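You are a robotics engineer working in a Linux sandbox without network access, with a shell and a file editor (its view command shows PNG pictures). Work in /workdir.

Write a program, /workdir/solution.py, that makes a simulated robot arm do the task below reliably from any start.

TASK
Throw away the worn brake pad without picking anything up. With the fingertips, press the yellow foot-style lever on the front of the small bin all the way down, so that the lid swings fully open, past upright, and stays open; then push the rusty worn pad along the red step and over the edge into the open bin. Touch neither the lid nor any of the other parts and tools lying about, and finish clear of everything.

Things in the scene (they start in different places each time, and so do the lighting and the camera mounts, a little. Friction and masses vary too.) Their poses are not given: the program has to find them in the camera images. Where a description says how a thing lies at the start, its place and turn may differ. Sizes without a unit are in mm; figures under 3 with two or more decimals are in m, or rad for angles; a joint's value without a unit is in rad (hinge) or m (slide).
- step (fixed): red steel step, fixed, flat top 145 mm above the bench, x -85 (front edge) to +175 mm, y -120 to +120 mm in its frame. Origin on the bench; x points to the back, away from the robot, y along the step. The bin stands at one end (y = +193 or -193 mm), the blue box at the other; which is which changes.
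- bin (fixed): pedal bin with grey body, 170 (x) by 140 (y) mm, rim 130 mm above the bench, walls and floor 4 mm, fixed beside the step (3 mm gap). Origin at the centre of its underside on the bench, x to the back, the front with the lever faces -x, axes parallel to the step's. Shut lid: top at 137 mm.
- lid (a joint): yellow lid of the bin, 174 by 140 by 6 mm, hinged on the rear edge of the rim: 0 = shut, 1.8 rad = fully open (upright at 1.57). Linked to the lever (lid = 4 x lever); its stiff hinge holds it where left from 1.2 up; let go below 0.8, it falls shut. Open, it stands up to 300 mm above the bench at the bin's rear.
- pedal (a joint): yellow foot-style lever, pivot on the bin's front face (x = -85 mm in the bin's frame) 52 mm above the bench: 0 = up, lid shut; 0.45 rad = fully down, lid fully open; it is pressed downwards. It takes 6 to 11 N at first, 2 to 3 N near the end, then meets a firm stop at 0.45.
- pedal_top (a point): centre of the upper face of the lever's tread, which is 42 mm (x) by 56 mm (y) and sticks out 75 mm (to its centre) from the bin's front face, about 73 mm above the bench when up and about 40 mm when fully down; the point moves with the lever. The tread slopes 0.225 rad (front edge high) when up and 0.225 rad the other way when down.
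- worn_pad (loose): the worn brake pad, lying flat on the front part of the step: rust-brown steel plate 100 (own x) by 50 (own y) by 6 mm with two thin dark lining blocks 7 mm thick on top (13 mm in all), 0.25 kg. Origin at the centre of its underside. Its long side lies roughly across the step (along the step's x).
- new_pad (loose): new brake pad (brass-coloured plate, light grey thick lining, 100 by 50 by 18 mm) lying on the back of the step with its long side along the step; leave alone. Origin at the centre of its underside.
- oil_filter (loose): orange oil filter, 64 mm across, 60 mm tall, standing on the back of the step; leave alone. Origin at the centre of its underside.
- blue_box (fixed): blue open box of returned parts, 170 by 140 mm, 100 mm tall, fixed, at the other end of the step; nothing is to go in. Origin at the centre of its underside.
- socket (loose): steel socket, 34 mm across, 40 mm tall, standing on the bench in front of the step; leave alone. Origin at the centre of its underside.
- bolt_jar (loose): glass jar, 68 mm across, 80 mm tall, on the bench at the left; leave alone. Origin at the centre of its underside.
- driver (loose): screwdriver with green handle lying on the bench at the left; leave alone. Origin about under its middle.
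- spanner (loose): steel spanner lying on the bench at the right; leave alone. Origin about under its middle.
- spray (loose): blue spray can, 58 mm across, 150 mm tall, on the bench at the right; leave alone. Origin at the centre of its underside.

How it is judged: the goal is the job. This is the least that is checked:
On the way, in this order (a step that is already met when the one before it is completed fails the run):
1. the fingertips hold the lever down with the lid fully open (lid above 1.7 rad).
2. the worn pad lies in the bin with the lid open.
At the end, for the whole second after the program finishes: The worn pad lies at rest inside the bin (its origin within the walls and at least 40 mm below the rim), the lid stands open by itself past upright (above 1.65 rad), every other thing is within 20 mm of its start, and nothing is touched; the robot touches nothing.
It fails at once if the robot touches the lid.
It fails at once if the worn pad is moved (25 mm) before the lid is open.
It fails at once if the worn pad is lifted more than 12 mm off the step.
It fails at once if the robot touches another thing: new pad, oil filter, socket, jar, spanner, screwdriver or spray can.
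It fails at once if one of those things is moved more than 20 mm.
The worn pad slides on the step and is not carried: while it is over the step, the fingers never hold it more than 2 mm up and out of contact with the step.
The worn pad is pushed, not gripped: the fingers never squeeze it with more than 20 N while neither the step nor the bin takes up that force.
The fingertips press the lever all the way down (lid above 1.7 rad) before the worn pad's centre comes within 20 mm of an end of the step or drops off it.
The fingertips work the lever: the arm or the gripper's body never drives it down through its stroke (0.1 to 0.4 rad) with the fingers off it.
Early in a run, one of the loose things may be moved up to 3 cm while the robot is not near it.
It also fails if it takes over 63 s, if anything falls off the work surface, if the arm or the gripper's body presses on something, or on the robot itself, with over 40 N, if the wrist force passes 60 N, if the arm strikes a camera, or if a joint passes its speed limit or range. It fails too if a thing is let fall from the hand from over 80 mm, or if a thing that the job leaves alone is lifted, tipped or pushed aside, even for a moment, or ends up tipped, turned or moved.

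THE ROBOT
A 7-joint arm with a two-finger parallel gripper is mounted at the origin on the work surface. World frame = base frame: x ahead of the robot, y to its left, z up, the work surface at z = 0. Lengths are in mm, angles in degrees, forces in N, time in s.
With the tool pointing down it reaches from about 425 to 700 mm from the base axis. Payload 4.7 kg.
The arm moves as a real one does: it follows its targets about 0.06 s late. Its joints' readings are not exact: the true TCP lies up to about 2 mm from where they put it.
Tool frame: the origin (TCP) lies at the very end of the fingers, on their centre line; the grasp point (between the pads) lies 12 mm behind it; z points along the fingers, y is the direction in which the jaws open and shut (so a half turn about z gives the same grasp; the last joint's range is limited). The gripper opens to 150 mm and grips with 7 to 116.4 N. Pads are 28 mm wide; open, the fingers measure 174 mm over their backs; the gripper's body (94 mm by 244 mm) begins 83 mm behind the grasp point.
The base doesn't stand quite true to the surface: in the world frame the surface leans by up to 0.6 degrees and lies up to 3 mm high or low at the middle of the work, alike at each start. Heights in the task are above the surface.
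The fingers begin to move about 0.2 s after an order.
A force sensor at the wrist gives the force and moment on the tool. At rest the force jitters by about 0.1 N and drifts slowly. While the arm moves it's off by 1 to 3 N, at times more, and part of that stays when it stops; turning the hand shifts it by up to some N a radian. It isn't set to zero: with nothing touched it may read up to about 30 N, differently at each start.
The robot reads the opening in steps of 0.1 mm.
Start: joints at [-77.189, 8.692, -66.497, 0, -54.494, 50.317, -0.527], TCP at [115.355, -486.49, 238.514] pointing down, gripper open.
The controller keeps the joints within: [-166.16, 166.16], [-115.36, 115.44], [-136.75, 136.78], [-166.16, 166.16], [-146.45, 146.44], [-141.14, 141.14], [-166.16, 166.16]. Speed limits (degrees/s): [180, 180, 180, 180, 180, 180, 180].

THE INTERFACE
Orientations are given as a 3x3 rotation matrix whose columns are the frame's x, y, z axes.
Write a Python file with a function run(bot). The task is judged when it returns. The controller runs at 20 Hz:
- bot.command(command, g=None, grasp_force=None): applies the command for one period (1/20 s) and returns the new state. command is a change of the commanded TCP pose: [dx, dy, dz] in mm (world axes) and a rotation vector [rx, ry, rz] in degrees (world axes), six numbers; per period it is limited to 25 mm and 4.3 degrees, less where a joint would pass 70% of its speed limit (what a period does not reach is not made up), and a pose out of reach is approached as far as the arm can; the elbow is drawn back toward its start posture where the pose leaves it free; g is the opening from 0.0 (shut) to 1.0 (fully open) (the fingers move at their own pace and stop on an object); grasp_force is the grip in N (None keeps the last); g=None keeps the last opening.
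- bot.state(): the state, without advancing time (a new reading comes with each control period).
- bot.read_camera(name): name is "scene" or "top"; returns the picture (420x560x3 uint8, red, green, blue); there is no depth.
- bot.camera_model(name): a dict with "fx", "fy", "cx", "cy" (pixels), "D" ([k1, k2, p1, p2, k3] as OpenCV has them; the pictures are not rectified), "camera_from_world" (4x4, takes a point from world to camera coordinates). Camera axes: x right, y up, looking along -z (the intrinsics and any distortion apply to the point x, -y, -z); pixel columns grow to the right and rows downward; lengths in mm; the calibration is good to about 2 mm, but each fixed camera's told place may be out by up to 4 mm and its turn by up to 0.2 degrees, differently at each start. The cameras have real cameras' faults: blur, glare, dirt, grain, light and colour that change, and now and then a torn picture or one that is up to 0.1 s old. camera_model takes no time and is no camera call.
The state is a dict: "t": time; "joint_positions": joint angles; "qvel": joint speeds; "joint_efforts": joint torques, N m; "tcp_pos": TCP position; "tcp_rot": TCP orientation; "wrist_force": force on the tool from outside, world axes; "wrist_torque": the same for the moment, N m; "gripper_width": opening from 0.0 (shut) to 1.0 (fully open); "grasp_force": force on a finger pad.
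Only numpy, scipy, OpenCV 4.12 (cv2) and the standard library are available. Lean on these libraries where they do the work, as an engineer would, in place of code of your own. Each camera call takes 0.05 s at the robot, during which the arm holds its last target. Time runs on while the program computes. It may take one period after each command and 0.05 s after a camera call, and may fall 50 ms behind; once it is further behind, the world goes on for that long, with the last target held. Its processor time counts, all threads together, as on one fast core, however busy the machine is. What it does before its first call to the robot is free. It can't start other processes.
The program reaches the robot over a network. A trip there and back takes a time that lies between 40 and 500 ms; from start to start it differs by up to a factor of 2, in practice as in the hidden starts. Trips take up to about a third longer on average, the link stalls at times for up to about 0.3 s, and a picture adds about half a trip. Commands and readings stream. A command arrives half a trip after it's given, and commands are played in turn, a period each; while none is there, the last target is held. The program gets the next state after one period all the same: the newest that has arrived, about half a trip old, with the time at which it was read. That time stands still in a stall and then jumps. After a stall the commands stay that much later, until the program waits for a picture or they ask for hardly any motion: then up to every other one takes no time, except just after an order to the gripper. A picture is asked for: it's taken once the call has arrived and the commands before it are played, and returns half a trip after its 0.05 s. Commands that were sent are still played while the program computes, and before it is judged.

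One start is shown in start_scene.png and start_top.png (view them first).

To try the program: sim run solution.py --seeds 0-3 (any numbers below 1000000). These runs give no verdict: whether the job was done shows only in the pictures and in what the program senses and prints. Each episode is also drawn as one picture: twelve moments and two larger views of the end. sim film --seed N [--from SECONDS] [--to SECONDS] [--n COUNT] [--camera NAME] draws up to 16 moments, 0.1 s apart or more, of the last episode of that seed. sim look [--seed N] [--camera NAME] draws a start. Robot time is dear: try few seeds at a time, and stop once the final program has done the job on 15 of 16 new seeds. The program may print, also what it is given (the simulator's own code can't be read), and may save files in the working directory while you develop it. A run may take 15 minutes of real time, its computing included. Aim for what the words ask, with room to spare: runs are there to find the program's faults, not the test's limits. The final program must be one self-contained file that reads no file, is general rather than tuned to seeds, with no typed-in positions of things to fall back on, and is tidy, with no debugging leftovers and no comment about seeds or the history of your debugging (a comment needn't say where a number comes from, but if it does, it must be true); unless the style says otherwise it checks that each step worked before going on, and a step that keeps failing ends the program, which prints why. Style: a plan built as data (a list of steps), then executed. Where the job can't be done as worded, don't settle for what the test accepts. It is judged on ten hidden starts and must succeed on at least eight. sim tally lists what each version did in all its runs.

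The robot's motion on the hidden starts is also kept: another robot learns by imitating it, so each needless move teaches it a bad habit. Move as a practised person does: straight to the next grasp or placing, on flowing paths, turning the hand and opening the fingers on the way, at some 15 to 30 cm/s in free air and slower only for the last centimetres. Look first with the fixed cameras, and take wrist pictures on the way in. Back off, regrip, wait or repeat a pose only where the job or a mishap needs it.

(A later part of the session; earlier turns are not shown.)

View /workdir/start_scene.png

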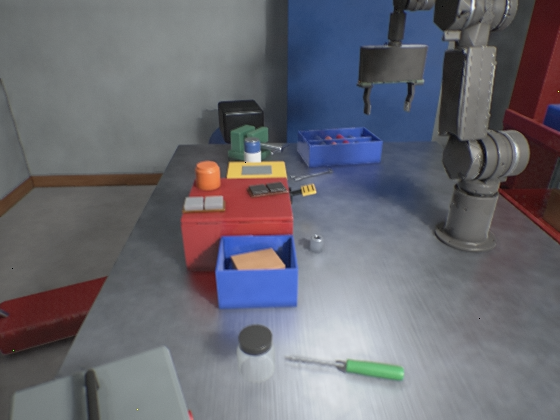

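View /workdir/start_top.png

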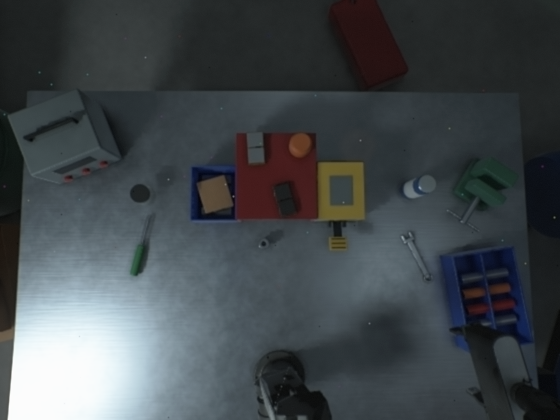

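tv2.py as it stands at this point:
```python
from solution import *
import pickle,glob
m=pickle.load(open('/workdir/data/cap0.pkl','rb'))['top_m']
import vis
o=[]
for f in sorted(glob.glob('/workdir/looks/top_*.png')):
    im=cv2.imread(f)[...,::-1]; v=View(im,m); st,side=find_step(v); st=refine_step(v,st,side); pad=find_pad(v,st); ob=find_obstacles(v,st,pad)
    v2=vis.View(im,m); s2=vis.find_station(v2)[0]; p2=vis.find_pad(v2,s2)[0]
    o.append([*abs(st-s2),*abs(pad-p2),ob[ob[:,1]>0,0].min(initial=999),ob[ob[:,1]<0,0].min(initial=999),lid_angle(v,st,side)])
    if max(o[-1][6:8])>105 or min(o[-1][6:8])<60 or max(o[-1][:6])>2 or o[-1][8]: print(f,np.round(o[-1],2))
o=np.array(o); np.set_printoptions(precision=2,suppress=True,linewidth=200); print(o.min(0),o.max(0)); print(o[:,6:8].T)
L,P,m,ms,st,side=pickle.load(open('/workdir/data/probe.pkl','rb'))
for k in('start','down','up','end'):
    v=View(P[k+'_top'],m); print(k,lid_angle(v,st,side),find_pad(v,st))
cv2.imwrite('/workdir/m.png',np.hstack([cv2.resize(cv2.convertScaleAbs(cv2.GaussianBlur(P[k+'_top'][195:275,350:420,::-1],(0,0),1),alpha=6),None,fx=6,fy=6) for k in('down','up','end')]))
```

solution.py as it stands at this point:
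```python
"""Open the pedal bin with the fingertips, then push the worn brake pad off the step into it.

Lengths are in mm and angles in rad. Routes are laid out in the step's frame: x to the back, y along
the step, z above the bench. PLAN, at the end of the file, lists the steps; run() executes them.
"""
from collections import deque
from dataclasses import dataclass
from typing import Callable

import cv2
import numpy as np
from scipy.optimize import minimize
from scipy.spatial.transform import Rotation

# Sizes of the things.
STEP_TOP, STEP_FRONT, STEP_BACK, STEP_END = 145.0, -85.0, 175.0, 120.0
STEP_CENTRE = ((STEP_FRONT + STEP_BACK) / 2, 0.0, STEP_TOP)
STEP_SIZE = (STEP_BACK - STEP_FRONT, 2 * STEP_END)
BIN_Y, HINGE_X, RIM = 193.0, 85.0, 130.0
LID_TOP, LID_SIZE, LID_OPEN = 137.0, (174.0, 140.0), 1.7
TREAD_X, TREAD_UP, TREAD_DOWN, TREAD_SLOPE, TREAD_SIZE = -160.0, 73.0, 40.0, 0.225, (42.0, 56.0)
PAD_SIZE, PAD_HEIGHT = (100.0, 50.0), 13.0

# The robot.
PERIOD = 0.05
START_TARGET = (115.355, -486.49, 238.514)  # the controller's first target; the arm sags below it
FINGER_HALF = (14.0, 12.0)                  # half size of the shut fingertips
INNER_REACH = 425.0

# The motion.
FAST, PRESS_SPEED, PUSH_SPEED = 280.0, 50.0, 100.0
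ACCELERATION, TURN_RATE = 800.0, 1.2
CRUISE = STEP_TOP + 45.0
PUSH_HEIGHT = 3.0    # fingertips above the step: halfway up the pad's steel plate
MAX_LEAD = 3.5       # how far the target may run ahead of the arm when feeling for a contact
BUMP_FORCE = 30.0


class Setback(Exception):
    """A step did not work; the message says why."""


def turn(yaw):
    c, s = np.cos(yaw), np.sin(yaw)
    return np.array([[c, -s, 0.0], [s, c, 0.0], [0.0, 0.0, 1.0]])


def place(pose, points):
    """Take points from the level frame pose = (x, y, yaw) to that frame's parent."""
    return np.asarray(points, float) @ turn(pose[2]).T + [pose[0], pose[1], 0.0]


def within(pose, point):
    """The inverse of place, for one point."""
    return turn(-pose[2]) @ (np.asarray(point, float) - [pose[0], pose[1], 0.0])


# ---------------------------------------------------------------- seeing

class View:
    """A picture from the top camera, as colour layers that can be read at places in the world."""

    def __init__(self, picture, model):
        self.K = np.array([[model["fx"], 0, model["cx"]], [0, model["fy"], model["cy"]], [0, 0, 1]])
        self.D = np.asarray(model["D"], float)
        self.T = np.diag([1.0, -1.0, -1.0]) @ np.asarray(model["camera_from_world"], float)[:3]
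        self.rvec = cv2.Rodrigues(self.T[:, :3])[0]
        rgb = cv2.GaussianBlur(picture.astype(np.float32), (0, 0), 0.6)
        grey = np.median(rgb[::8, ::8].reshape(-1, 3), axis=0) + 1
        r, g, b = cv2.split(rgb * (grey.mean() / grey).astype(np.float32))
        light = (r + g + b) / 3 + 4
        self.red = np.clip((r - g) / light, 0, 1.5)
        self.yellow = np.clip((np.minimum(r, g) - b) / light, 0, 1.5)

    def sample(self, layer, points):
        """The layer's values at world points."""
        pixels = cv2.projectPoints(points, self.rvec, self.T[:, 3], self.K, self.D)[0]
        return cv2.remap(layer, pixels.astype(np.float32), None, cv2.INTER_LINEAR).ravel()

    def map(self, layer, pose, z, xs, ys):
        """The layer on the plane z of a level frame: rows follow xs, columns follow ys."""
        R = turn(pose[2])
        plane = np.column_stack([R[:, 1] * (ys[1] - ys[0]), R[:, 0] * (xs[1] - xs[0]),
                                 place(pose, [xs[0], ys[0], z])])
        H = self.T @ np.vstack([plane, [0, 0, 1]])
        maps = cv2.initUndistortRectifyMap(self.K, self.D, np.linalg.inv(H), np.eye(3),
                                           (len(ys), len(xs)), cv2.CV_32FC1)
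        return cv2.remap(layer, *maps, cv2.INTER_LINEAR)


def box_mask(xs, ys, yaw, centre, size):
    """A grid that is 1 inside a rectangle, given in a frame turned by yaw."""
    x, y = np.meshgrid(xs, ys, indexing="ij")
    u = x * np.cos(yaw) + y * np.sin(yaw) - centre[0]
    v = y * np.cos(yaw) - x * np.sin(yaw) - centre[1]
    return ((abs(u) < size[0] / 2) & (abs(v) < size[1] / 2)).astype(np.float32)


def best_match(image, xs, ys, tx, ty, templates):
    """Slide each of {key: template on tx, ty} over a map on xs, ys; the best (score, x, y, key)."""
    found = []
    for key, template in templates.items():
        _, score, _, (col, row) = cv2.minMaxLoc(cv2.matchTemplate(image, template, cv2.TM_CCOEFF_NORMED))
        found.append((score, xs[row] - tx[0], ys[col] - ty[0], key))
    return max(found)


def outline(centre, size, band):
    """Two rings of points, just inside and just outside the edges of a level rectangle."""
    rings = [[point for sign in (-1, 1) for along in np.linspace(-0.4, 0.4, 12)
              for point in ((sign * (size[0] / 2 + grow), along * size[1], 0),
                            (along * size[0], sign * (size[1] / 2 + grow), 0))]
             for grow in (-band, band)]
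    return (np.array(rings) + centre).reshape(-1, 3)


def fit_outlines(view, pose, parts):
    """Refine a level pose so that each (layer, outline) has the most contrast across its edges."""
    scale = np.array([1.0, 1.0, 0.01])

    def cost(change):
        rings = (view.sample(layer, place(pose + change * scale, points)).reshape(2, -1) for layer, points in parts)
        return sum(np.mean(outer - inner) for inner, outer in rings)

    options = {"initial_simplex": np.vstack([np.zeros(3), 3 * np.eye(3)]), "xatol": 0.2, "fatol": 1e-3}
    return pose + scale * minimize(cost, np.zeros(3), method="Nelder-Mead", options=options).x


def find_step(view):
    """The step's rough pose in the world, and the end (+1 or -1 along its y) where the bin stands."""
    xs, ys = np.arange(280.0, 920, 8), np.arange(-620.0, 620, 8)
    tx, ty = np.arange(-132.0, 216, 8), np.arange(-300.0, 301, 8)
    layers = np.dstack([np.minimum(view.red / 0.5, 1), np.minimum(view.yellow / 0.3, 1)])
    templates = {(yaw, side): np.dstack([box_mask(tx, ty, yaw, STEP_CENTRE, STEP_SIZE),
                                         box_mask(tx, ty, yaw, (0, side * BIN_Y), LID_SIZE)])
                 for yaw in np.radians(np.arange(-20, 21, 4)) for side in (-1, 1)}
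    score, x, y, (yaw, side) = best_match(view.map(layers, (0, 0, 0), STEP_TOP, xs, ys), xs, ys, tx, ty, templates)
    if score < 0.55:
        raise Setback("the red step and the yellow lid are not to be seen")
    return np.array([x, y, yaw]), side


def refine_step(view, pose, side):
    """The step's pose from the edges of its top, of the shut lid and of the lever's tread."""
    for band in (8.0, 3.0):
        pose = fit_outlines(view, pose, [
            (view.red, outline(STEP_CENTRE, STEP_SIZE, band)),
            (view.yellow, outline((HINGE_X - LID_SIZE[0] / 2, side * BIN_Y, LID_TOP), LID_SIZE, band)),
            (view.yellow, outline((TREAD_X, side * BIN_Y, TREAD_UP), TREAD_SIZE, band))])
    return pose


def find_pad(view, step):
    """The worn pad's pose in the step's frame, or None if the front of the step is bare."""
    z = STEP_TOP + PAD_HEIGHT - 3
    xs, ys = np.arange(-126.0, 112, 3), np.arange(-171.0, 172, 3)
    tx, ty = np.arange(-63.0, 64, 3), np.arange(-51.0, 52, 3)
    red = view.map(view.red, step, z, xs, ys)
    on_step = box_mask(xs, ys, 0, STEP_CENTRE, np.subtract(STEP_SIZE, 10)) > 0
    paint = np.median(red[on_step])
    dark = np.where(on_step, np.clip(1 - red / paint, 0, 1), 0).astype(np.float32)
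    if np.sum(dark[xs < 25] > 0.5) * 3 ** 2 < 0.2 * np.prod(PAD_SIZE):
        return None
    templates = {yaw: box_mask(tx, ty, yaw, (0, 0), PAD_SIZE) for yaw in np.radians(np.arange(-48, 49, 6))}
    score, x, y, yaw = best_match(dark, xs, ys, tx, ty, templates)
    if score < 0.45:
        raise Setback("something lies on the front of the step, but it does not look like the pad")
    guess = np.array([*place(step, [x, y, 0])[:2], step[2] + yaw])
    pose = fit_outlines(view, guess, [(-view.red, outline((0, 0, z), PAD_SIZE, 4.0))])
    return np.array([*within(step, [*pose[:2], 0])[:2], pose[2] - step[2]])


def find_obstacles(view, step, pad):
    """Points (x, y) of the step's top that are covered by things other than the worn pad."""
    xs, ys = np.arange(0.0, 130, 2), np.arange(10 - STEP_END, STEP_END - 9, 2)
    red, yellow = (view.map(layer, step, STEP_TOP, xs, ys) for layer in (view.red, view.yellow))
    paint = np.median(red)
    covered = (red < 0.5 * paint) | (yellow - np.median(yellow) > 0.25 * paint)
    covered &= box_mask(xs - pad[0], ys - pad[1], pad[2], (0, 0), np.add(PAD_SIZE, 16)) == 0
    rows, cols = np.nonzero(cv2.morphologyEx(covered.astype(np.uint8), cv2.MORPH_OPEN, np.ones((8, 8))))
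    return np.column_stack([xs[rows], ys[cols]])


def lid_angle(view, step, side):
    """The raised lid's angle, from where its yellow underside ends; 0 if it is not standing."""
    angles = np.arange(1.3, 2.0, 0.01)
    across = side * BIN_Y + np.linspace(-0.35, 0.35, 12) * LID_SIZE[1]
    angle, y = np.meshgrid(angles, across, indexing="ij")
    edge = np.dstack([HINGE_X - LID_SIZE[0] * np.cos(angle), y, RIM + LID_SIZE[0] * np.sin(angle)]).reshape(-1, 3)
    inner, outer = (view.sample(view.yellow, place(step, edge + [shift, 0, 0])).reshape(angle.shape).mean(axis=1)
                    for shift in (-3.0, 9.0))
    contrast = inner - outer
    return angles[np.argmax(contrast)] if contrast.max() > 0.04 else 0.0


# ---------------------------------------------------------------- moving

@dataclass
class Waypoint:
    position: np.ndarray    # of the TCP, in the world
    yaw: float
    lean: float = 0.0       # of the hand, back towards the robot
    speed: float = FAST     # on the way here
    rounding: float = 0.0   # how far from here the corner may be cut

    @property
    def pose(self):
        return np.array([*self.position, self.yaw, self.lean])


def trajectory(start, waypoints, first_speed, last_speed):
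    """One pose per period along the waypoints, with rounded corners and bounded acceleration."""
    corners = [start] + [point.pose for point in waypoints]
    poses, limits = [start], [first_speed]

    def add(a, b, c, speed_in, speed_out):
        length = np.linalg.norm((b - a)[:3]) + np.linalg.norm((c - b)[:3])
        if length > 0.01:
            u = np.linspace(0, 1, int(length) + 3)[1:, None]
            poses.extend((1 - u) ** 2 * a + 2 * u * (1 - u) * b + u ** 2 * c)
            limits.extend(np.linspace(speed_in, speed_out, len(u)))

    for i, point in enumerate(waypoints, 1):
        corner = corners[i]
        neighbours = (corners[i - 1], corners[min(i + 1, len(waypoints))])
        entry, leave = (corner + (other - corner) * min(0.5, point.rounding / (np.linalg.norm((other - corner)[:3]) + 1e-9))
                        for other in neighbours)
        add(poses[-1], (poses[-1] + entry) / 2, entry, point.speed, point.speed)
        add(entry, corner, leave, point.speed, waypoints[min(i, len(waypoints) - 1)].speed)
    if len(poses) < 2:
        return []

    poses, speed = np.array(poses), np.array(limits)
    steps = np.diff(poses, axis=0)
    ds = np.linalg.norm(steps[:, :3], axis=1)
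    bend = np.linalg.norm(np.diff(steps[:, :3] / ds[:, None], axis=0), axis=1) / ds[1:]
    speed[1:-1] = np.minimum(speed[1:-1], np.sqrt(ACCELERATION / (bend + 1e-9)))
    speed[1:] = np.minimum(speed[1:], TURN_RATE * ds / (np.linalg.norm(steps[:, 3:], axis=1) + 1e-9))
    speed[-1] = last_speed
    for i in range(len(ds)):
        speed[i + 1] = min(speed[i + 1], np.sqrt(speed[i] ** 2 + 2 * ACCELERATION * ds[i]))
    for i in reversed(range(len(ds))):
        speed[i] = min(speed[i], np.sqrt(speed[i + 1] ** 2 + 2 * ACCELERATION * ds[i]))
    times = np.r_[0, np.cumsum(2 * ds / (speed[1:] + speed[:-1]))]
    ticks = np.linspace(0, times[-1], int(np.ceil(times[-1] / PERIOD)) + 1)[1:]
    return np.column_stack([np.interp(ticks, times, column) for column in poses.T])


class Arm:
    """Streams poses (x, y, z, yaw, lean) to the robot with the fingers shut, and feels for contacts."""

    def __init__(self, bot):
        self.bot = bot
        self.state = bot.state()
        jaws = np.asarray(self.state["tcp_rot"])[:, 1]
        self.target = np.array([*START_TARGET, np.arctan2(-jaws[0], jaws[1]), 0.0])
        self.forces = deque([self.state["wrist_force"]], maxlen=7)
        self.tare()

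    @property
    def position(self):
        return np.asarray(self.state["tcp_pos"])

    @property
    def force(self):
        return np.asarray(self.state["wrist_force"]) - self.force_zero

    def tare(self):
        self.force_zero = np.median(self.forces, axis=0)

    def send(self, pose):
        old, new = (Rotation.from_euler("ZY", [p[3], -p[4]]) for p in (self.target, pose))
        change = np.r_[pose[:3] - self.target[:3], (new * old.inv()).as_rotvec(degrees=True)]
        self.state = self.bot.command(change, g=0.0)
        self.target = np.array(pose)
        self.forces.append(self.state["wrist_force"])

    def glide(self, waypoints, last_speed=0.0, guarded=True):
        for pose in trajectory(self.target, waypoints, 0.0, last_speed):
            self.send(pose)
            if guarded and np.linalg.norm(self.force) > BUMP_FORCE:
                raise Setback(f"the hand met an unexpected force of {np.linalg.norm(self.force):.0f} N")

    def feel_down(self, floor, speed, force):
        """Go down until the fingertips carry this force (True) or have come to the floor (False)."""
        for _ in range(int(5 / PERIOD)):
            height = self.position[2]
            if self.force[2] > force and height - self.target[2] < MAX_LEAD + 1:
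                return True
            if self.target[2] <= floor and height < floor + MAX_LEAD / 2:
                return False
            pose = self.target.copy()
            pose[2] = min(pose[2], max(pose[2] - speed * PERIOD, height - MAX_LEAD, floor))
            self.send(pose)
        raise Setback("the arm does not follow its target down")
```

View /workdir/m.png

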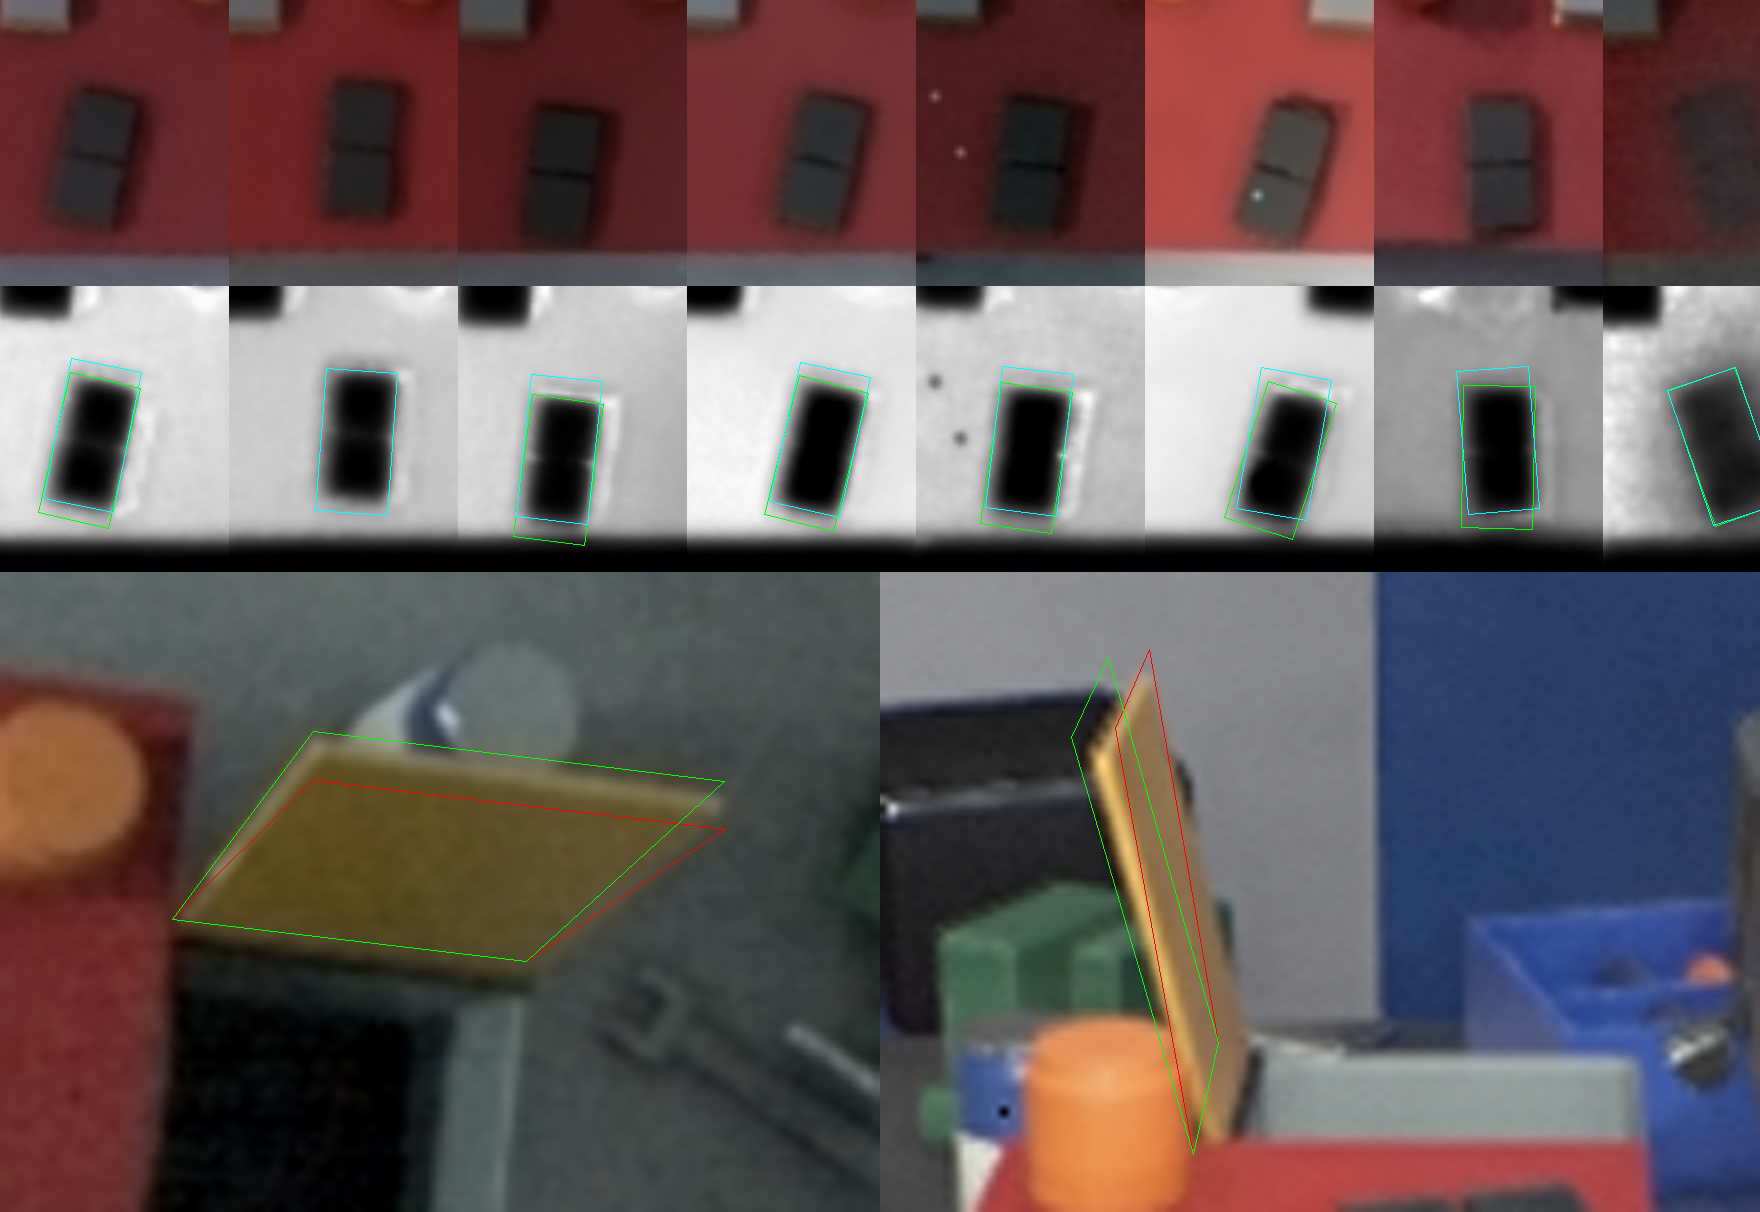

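```bash
cd /workdir; python3 - <<'E'
s=open('solution.py').read()
def rep(a,b):
    global s
    assert s.count(a)==1,a
    s=s.replace(a,b)
rep("PAD_SIZE, PAD_HEIGHT = (100.0, 50.0), 13.0\n","PAD_SIZE, PAD_HEIGHT = (100.0, 50.0), 13.0\nLINING_SIZE = (88.0, 40.0)  # the dark part of the worn pad, as the top camera sees it\n")
rep('''    rings = [[point for sign in (-1, 1) for along in np.linspace(-0.4, 0.4, 12)
              for point in ((sign * (size[0] / 2 + grow), along * size[1], 0),
                            (along * size[0], sign * (size[1] / 2 + grow), 0))]
             for grow in (-band, band)]
    return (np.array(rings) + centre).reshape(-1, 3)
''','''    rings = [[point for sign in (-1, 1) for along in np.linspace(-0.4, 0.4, 8) for grow in way * band * np.array([0.4, 1])
              for point in ((sign * (size[0] / 2 + grow), along * size[1], 0),
                            (along * size[0], sign * (size[1] / 2 + grow), 0))]
             for way in (-1, 1)]
    return np.array(rings) + centre
''')
rep("Two rings of points, just","Two bands of points, just")
rep("pixels = cv2.projectPoints(points, self","pixels = cv2.projectPoints(points.reshape(-1, 3), self")
rep("cv2.INTER_LINEAR).ravel()","cv2.INTER_LINEAR).reshape(points.shape[:-1])")
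rep("points)).reshape(2, -1) for layer","points)) for layer")
rep('''    for band in (8.0, 3.0):
        pose = fit_outlines(view, pose, [
            (view.red, outline(STEP_CENTRE, STEP_SIZE, band)),
''','''    for band in (12.0, 6.0):
        top = outline(STEP_CENTRE, STEP_SIZE, band)
        top = top[:, top[0, :, 0] > STEP_FRONT + band + 1]  # the red front face hides the front edge
        pose = fit_outlines(view, pose, [
            (view.red, top),
''')
rep("z = STEP_TOP + PAD_HEIGHT - 3","z = STEP_TOP + PAD_HEIGHT - 1")
rep("0.2 * np.prod(PAD_SIZE)","0.3 * np.prod(LINING_SIZE)")
rep("box_mask(tx, ty, yaw, (0, 0), PAD_SIZE) for","box_mask(tx, ty, yaw, (0, 0), LINING_SIZE) for")
rep("outline((0, 0, z), PAD_SIZE, 4.0)","outline((0, 0, z), LINING_SIZE, 7.0)")
rep("> 0.25 * paint)","> 0.15 * paint)")
rep('''RIM + LID_SIZE[0] * np.sin(angle)]).reshape(-1, 3)
    inner, outer = (view.sample(view.yellow, place(step, edge + [shift, 0, 0])).reshape(angle.shape).mean(axis=1)
                    for shift in (-3.0, 9.0))
    contrast = inner - outer
    return angles[np.argmax(contrast)] if contrast.max() > 0.04 else 0.0
''','''RIM + LID_SIZE[0] * np.sin(angle)])
    inner, outer = (view.sample(view.yellow, place(step, edge + [shift, 0, 0])).mean(axis=1) for shift in (-10.0, 2.0))
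    contrast = inner - outer
    return angles[np.argmax(contrast)] if contrast.max() > 0.03 else 0.0
''')
rep("angles = np.arange(1.3, 2.0, 0.01)","angles = np.arange(1.55, 1.95, 0.01)")
rep('''        for pose in trajectory(self.target, waypoints, 0.0, last_speed):
            self.send(pose)
            if guarded and np.linalg.norm(self.force) > BUMP_FORCE:
''','''        """Follow the waypoints without stopping; give up at a bump."""
        limit = max(BUMP_FORCE, np.linalg.norm(self.force) + 10)
        for pose in trajectory(self.target, waypoints, last_speed):
            self.send(pose)
            if guarded and np.linalg.norm(self.force) > limit:
''')
rep("waypoints, first_speed, last_speed):","waypoints, last_speed):")
rep("[start], [first_speed]","[start], [0.0]")
s+='''

# ---------------------------------------------------------------- the job

def choose_heading(pad, obstacles, side):
    """The direction (x, y) in which to push: into the middle of the bin, or nearer its front if that gives room."""
    reach = PAD_SIZE[0] / 2 * np.cos(pad[2]) + PAD_SIZE[1] / 2 * abs(np.sin(pad[2]))
    run_up = max(STEP_END - side * pad[1], 1.0)
    ahead = side * (obstacles[:, 1] - pad[1])
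    obstacles, travel = obstacles[ahead > 0], np.maximum(ahead[ahead > 0] - PAD_SIZE[1] / 2, 0)
    for exit_x in np.arange(-8.0, -39, -5):
        slope = np.clip((exit_x - pad[0]) / run_up, -0.5, 0.5)
        room = np.min(obstacles[:, 0] - (pad[0] + slope * travel + reach), initial=np.inf)
        if room >= 12:
            break
    if room < 0:
        raise Setback("another part stands in the pad's way")
    return np.array([slope, side]) / np.hypot(slope, 1)


class Job:
    """What is known of the scene, and the actions and checks from which the plan is made."""

    def __init__(self, bot):
        self.bot, self.arm = bot, Arm(bot)
        self.camera = bot.camera_model("top")
        self.view = self.step = self.side = self.pad = self.heading = None

    def at(self, x, y, z, **options):
        """A waypoint in the step's frame, with the jaws along the step."""
        return Waypoint(place(self.step, [x, y, z]), self.step[2], **options)

    def look(self):
        self.view = View(self.bot.read_camera("top"), self.camera)

    def confirm(self, measure, earlier, name):
        """A pose on which two pictures agree, starting from an earlier measurement and the present picture."""
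        for _ in range(4):
            pose = measure()
            if pose is not None and earlier is not None and np.all(abs(pose - earlier) < (4, 4, 0.07)):
                return (pose + earlier) / 2
            earlier = pose
            self.look()
        raise Setback(f"the pictures do not agree on where {name} is")

    def find_station(self):
        self.look()
        rough, self.side = find_step(self.view)
        first = refine_step(self.view, rough, self.side)
        self.look()
        self.step = self.confirm(lambda: refine_step(self.view, rough, self.side), first, "the step")
        self.pad = find_pad(self.view, self.step)

    def reach_lever(self):
        """Swing round the base and come down on the tread, leaning back to give the rising lid room."""
        x, y = TREAD_X - 2, self.side * BIN_Y
        start = self.arm.target
        above = self.at(x, y, RIM + 40, lean=TREAD_SLOPE, rounding=90)
        route = []
        for share in (0.25, 0.5, 0.75):
            pose = start + share * (above.pose - start)
            outwards = max(1.0, INNER_REACH / np.hypot(*pose[:2]))
            route.append(Waypoint([*pose[:2] * outwards, max(pose[2], CRUISE)], *pose[3:], rounding=np.inf))
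        if np.linalg.norm((above.pose - start)[:2]) < 250:
            route = []
        self.arm.glide([*route, above,
                        self.at(x, y, TREAD_UP + 12, lean=TREAD_SLOPE),
                        self.at(x, y, TREAD_DOWN + 7, lean=TREAD_SLOPE, speed=PRESS_SPEED)], last_speed=20.0)

    def press_to_stop(self):
        if not self.arm.feel_down(TREAD_DOWN - 10, speed=12.0, force=12.0):
            raise Setback("the lever's stop was not felt")

    def check_lid(self):
        for _ in range(3):
            self.look()
            if lid_angle(self.view, self.step, self.side) > LID_OPEN:
                return
        raise Setback("the lid does not stand fully open")

    def aim(self):
        self.pad = self.confirm(lambda: find_pad(self.view, self.step), self.pad, "the worn pad")
        self.heading = choose_heading(self.pad, find_obstacles(self.view, self.step, self.pad), self.side)

    def reach_pad(self):
        """Rise, pass over the pad and come down a finger's breadth behind it."""
        normal = np.array([-np.sin(self.pad[2]), np.cos(self.pad[2])])
        gap = PAD_SIZE[1] / 2 + np.dot(FINGER_HALF, abs(normal)) + 13
        x, y = self.pad[:2] - self.heading * gap / abs(normal @ self.heading)
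        here = within(self.step, self.arm.target[:3])
        corner = here[:2] + 0.1 * ([x, y] - here[:2])
        self.arm.glide([self.at(*corner, max(here[2], CRUISE), lean=self.arm.target[4] / 2, rounding=75),
                        self.at(x, y, CRUISE, rounding=30),
                        self.at(x, y, STEP_TOP + PAD_HEIGHT + 2)], last_speed=40.0)

    def lower_to_step(self):
        """Stop just above the step; a touch on the way shows that it is higher, or that the pad is in the way."""
        self.arm.tare()
        self.push_height = STEP_TOP + PUSH_HEIGHT
        if self.arm.feel_down(self.push_height, speed=25.0, force=6.0):
            if self.arm.position[2] > STEP_TOP + 5:
                raise Setback("the fingertips came down on something")
            self.push_height = self.arm.position[2] + PUSH_HEIGHT

    def push(self):
        """Push until the fingertips are over the edge, then lift away, out of the camera's view of the step."""
        here = within(self.step, self.arm.target[:3])[:2]
        length = (self.side * STEP_END - here[1]) / self.heading[1]
        start, edge, beyond = (here + self.heading * distance for distance in (8, length, length + 12))
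        self.arm.glide([self.at(*start, self.push_height, speed=PUSH_SPEED, rounding=4),
                        self.at(*edge, self.push_height, speed=PUSH_SPEED, rounding=6),
                        self.at(beyond[0] - 10, beyond[1], CRUISE, rounding=40),
                        self.lookout()])

    def lookout(self):
        return self.at(STEP_FRONT - 110, self.side * (STEP_END + 20), CRUISE + 10, lean=0.1)

    def check_pad_gone(self):
        self.check_lid()
        self.pad = find_pad(self.view, self.step)
        if self.pad is not None:
            raise Setback("the worn pad is still on the step")

    def back_off(self):
        """Go straight up, then to the front of the step, and look again."""
        x, y, z, yaw, lean = self.arm.target
        self.arm.glide([Waypoint([x, y, max(z, CRUISE)], yaw, lean, rounding=20), self.lookout()], guarded=False)
        self.look()


@dataclass
class Step:
    name: str
    actions: list                # carried out in turn; each raises Setback if it finds something wrong
    recover: Callable = None     # after a setback
    tries: int = 3


PLAN = [
    Step("find the step and the bin", [Job.find_station]),
    Step("open the lid", [Job.reach_lever, Job.press_to_stop, Job.check_lid], recover=Job.back_off),
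    Step("push the worn pad into the bin", [Job.aim, Job.reach_pad, Job.lower_to_step, Job.push, Job.check_pad_gone],
         recover=Job.back_off),
]


def run(bot):
    job = Job(bot)
    for step in PLAN:
        for attempt in range(1, step.tries + 1):
            try:
                for action in step.actions:
                    action(job)
                break
            except Setback as reason:
                print(f"{step.name}, try {attempt}: {reason}")
                if step.recover:
                    step.recover(job)
        else:
            print(f"Stopped: could not {step.name}.")
            return
    print("Done: the lid stands open and the worn pad has gone over the edge.")
'''
open('solution.py','w').write(s)
E
cat > tv2.py <<'E'
from solution import *
import pickle,glob,time
cv2.setNumThreads(1)
np.set_printoptions(precision=2,suppress=True,linewidth=200)
m=pickle.load(open('/workdir/data/cap0.pkl','rb'))['top_m']
o=[];rng=np.random.default_rng(0)
for f in sorted(glob.glob('/workdir/looks/top_*.png')):
    im=cv2.imread(f)[...,::-1]; t=time.process_time(); v=View(im,m); r,side=find_step(v); st=refine_step(v,r,side); pad=find_pad(v,st); t=time.process_time()-t; ob=find_obstacles(v,st,pad)
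    v2=View(np.clip(im+rng.normal(0,3,im.shape),0,255),m); s2=refine_step(v2,r+rng.uniform(-1,1,3)*[5,5,.03],side); p2=find_pad(v2,st)
    h=choose_heading(pad,ob,side)
    o.append([*abs(st-s2),*abs(pad-p2),ob[ob[:,1]>0,0].min(initial=999),ob[ob[:,1]<0,0].min(initial=999),lid_angle(v,st,side),t,*pad,pad[0]+h[0]/abs(h[1])*(120-side*pad[1])])
    if max(o[-1][6:8])>115 or min(o[-1][6:8])<60 or max(o[-1][:6])>2 or o[-1][8]: print(f,np.round(o[-1],2))
o=np.array(o); print(o.min(0),o.max(0),sep='\n')
L,P,m,ms,st,side=pickle.load(open('/workdir/data/probe.pkl','rb'))
v=View(P['start_top'],m); st=refine_step(v,st,side); print(st)
for k in('start','down','up','end'):
    v=View(P[k+'_top'],m); print(k,lid_angle(v,st,side),find_pad(v,st))
E
python3 tv2.py
```

```text
/workdir/looks/top_107.png [  2.17   0.73   0.01   0.31   0.38   0.02  76.    96.     0.     0.09 -25.91   8.45  -0.16  -8.  ]
/workdir/looks/top_111.png [  6.43   0.09   0.02   0.04   0.71   0.04  76.    96.     0.     0.08 -19.26  -4.53  -0.09  -8.  ]
/workdir/looks/top_117.png [  4.59   0.3    0.02   0.75   0.39   0.02  76.    84.     0.     0.15 -12.18  22.53   0.05  -8.  ]
/workdir/looks/top_123.png [  0.62   0.48   0.     2.31   0.49   0.06  76.    98.     0.     0.09 -26.16  12.43   0.27  -8.  ]
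/workdir/looks/top_126.png [  2.08   0.17   0.01   0.32   0.05   0.02  76.    94.     0.     0.09 -24.32 -14.62  -0.24  -8.  ]
/workdir/looks/top_127.png [  2.37   1.61   0.     0.28   0.64   0.01 108.    86.     0.     0.1  -19.31  20.12   0.06  -8.  ]
/workdir/looks/top_14.png [  4.6    0.43   0.02   0.11   0.58   0.01 102.    86.     0.     0.09 -14.15  -4.42  -0.16  -8.  ]
/workdir/looks/top_141.png [  2.93   0.03   0.02   0.29   0.7    0.    90.    82.     0.     0.09 -16.25   7.99  -0.17  -8.  ]
/workdir/looks/top_142.png [  2.44   0.54   0.     0.74   0.61   0.01  68.    96.     0.     0.09 -23.64  17.53   0.21  -8.  ]
/workdir/looks/top_145.png [  3.88   0.41   0.03   0.33   0.18   0.03  94.    80.     0.     0.09 -17.77 -28.98   0.07  -8.  ]
/workdir/looks/top_150.png [  2.22   0.11   0.     0.33   0.51   0.02  96.    74.     0.     0.09 -17.69  -7.33   0.02  -8.  ]
/workdir/looks/top_152.png [  2.54   0.73   0.01   0.2    1.     0.02  72.    94.     0.     0.09 -16.22 -15.16   0.3   -8.  ]
/workdir/looks/top_155.png [  2.83   0.86   0.01   0.11   0.77   0.02 106.    82.     0.     0.09 -28.38  -4.76   0.31  -8.  ]
/workdir/looks/top_162.png [  2.02   0.17   0.01   0.07   0.16   0.01  96.    68.     0.     0.08 -11.01 -23.17   0.01  -8.  ]
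/workdir/looks/top_164.png [  2.     0.58   0.01   0.04   0.13   0.03  82.    98.     0.     0.06 -17.55   6.87  -0.04  -8.  ]
/workdir/looks/top_177.png [  3.2    1.05   0.02   0.66   0.11   0.01  72.    98.     0.     0.09 -20.83  30.01  -0.1   -8.  ]
/workdir/looks/top_2.png [  2.2    0.09   0.     0.94   0.62   0.02  80.    90.     0.     0.09 -16.34  -7.99   0.3   -8.  ]
/workdir/looks/top_5.png [  2.58   1.47   0.02   0.63   0.69   0.01 100.    76.     0.     0.1   -8.48  22.11  -0.05  -8.  ]
/workdir/looks/top_6.png [  2.93   0.33   0.01   0.4    0.27   0.01  66.    78.     0.     0.1  -17.69  22.32  -0.29  -8.  ]
/workdir/looks/top_8.png [  4.51   0.53   0.01   0.23   0.12   0.04  78.    90.     0.     0.11 -24.34  20.09  -0.15  -8.  ]
[  0.01   0.     0.     0.01   0.01   0.    64.    62.     0.     0.06 -30.67 -31.93  -0.34  -8.  ]
[  6.43   1.68   0.03   2.31   1.73   0.09 108.   106.     0.     0.15  -7.11  32.01   0.36  -8.  ]
[ 493.06 -135.74   -0.1 ]
start 0.0 [-18.55  -2.87   0.31]
down 1.7900000000000003 [-18.32  -3.86   0.32]
up 1.8000000000000003 [-17.93  -2.72   0.32]
end 1.8000000000000003 None
```

```bash
cd /workdir; cat > tv4.py <<'E'
from solution import *
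import pickle
np.set_printoptions(precision=3,suppress=True,linewidth=200)
m=pickle.load(open('/workdir/data/cap0.pkl','rb'))['top_m']
T=[];sq=np.array([[1,1,0],[1,-1,0],[-1,-1,0],[-1,1,0]])/2
for n in (111,117,14,8,145,177):
    im=cv2.imread(f'looks/top_{n}.png')[...,::-1]; v=View(im,m); r,side=find_step(v); st=refine_step(v,r,side)
    rng=np.random.default_rng(0); print(n,r,[refine_step(v,r+rng.uniform(-1,1,3)*[5,5,.03],side)-st for i in range(4)])
    xs=np.arange(200,-230,-1.);ys=np.arange(290,-290,-1.)
    a=np.dstack([v.map(l,st,z,xs,ys) for l,z in((v.yellow,73),(v.yellow,137),(v.red,145))]); a[:310,:,0]=0;a[310:,:,1]=0; a=np.uint8(np.clip(a/a.max((0,1))*255,0,255))
    for P in(sq*[260,240,0]+[45,0,0],sq*[174,140,0]+[-2,side*193,0],sq*[42,56,0]+[-160,side*193,0]):
        cv2.polylines(a,[np.int32(np.c_[290-P[:,1],200-P[:,0]])],True,(255,255,255))
    T.append(a)
cv2.imwrite('m.png',np.vstack([np.hstack(T[:3]),np.hstack(T[3:])]))
E
python3 tv4.py
```

View /workdir/m.png

```text
111 [548.    32.     0.07] [array([-0.02 , -0.006,  0.   ]), array([-0.454,  0.079, -0.003]), array([-0.211,  0.181, -0.002]), array([-0.086,  0.122, -0.001])]
117 [548.   -72.    -0.07] [array([ 0.288,  0.253, -0.002]), array([-0.118,  0.063,  0.001]), array([ 0.328,  0.09 , -0.002]), array([ 1.656,  0.059, -0.002])]
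14 [540.    72.     0.07] [array([0.797, 0.196, 0.001]), array([0.296, 0.071, 0.001]), array([0.624, 0.166, 0.001]), array([ 0.127,  0.303, -0.001])]
8 [540.    48.     0.07] [array([0.072, 0.208, 0.001]), array([-0.03 ,  0.02 , -0.001]), array([-0.037,  0.274,  0.002]), array([ 0.011,  0.087, -0.   ])]
145 [548.     8.    -0.07] [array([-0.004,  0.174,  0.   ]), array([-0.275, -0.029,  0.001]), array([-0.208,  0.032, -0.   ]), array([-0.125,  0.178,  0.001])]
177 [524. -16.   0.] [array([ 0.156, -0.228,  0.002]), array([ 0.002, -0.237,  0.001]), array([ 0.053, -0.057,  0.   ]), array([-0.298, -0.233, -0.001])]
```

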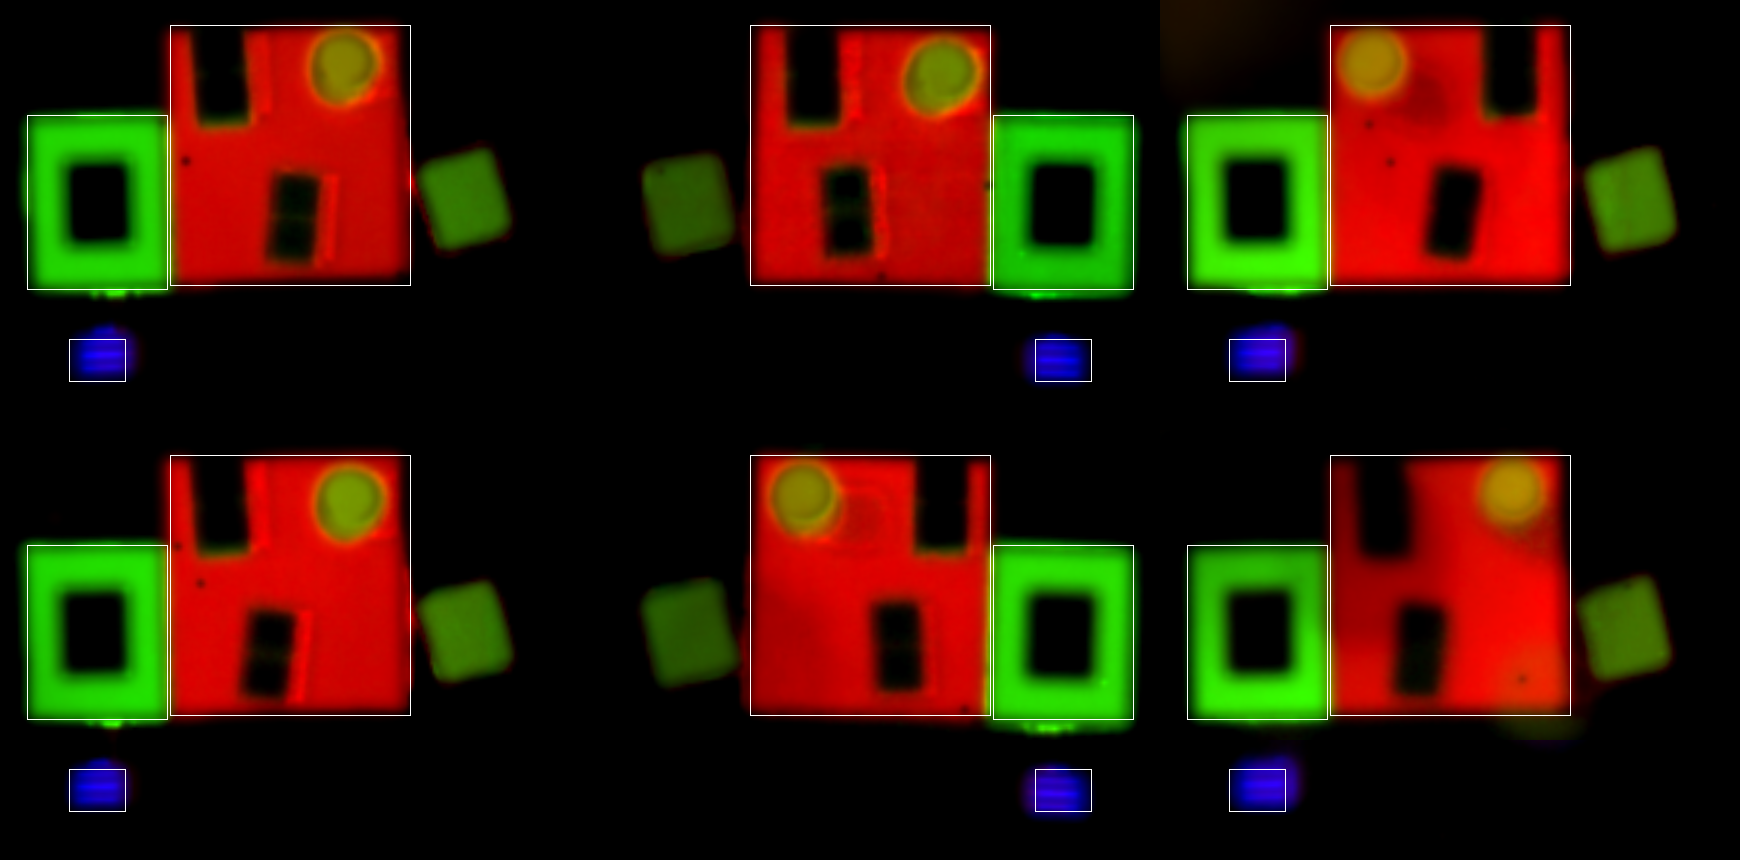

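```bash
cd /workdir; python3 - <<'E'
s=open('solution.py').read()
def rep(a,b):
    global s
    assert s.count(a)==1,a
    s=s.replace(a,b)
rep('''        light = (r + g + b) / 3 + 4
        self.red = np.clip((r - g) / light, 0, 1.5)
        self.yellow = np.clip((np.minimum(r, g) - b) / light, 0, 1.5)
''','''        # The plain colour differences keep edges in their place; divided by the brightness they ignore shadows.
        self.plain_red, self.plain_yellow = np.maximum(r - g, 0), np.maximum(np.minimum(r, g) - b, 0)
        light = (r + g + b) / 3 + 4
        self.red, self.yellow = self.plain_red / light, self.plain_yellow / light
''')
rep("(view.red, top)","(view.plain_red, top)")
rep("(view.yellow, outline((HINGE","(view.plain_yellow, outline((HINGE")
rep("(view.yellow, outline((TREAD","(view.plain_yellow, outline((TREAD")
rep('''    def cost(change):
        rings = (view.sample(layer, place(pose + change * scale, points)) for layer, points in parts)
        return sum(np.mean(outer - inner) for inner, outer in rings)
''','''    def read(change):
        return [view.sample(layer, place(pose + change * scale, points)) for layer, points in parts]

    levels = [np.mean(abs(values)) + 1e-3 for values in read(0.0)]

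    def cost(change):
        return sum(np.mean(outer - inner) / level for (inner, outer), level in zip(read(change), levels))
''')
open('solution.py','w').write(s)
E
sed -i 's/v.yellow,/v.plain_yellow,/g; s/v.red,/v.plain_red,/' tv4.py; python3 tv4.py >/dev/null; python3 tv2.py; cat > tv5.py <<'E'
from solution import *
import pickle,glob
np.set_printoptions(precision=2,suppress=True,linewidth=200)
m=pickle.load(open('/workdir/data/cap0.pkl','rb'))['top_m'];o=[]
for f in sorted(glob.glob('/workdir/looks/top_*.png')):
    im=cv2.imread(f)[...,::-1]; v=View(im,m); r,side=find_step(v); st=refine_step(v,r,side)
    xs=np.arange(-200,-120,1.);ys=np.arange(-45,46,1.)+side*193
    a=v.map(v.plain_yellow,st,73,xs,ys); a=np.maximum(a-a.max()*.35,0)
    o.append([(a.sum(1)@xs)/a.sum()+160,side*((a.sum(0)@ys)/a.sum()-side*193)])
o=np.array(o);print(o.mean(0),o.std(0),o.min(0),o.max(0))
E
python3 tv5.py
```

View /workdir/m.png

```text
/workdir/looks/top_100.png [  2.55   0.26   0.01   0.6    0.65   0.    90.    80.     0.     0.1  -21.86   5.67   0.29  -8.  ]
/workdir/looks/top_107.png [  3.03   0.57   0.01   0.07   0.42   0.01  68.    94.     0.     0.11 -31.33   8.97  -0.13  -8.  ]
/workdir/looks/top_111.png [  2.63   0.08   0.01   0.1    0.78   0.04  76.    90.     0.     0.1  -23.81  -5.44  -0.11  -8.  ]
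/workdir/looks/top_121.png [  0.78   0.64   0.01   0.94   2.71   0.04  70.    88.     0.     0.09 -22.5   16.81   0.13  -8.  ]
/workdir/looks/top_122.png [  3.15   0.57   0.01   0.12   0.14   0.01  92.    74.     0.     0.09 -30.62  22.22  -0.16  -8.  ]
/workdir/looks/top_123.png [  0.25   0.94   0.01   2.07   1.1    0.02  72.    96.     0.     0.09 -29.18  12.06   0.3   -8.  ]
/workdir/looks/top_129.png [  0.06   0.13   0.     2.01   0.98   0.03  92.    76.     0.     0.1  -18.1   25.65   0.16  -8.  ]
/workdir/looks/top_133.png [  2.74   0.21   0.01   0.19   0.52   0.04  90.    76.     0.     0.11 -17.12 -17.59   0.16  -8.  ]
/workdir/looks/top_173.png [  2.93   0.28   0.01   0.01   0.38   0.01  86.    78.     0.     0.09 -28.79  -8.63   0.08  -8.  ]
/workdir/looks/top_174.png [  2.67   0.03   0.01   0.49   0.59   0.01  88.    78.     0.     0.09 -22.37  -3.33  -0.18  -8.  ]
/workdir/looks/top_2.png [  4.02   2.01   0.01   0.91   0.52   0.03  76.    88.     0.     0.11 -19.59  -8.93   0.33  -8.  ]
[  0.01   0.     0.     0.01   0.     0.    62.    64.     0.     0.06 -32.87 -32.61  -0.31  -8.  ]
[  4.02   2.01   0.01   2.07   2.71   0.05 106.   100.     0.     0.13 -10.82  31.9    0.34  -8.  ]
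[ 493.7  -133.11   -0.12]
start 0.0 [-18.99  -5.88   0.33]
down 1.8200000000000003 [-18.54  -6.74   0.33]
up 1.8200000000000003 [-18.32  -5.57   0.35]
end 1.8200000000000003 None
[ 3.14 -2.4 ] [1.44 1.32] [ 0.17 -7.47] [6.16 1.3 ]
```

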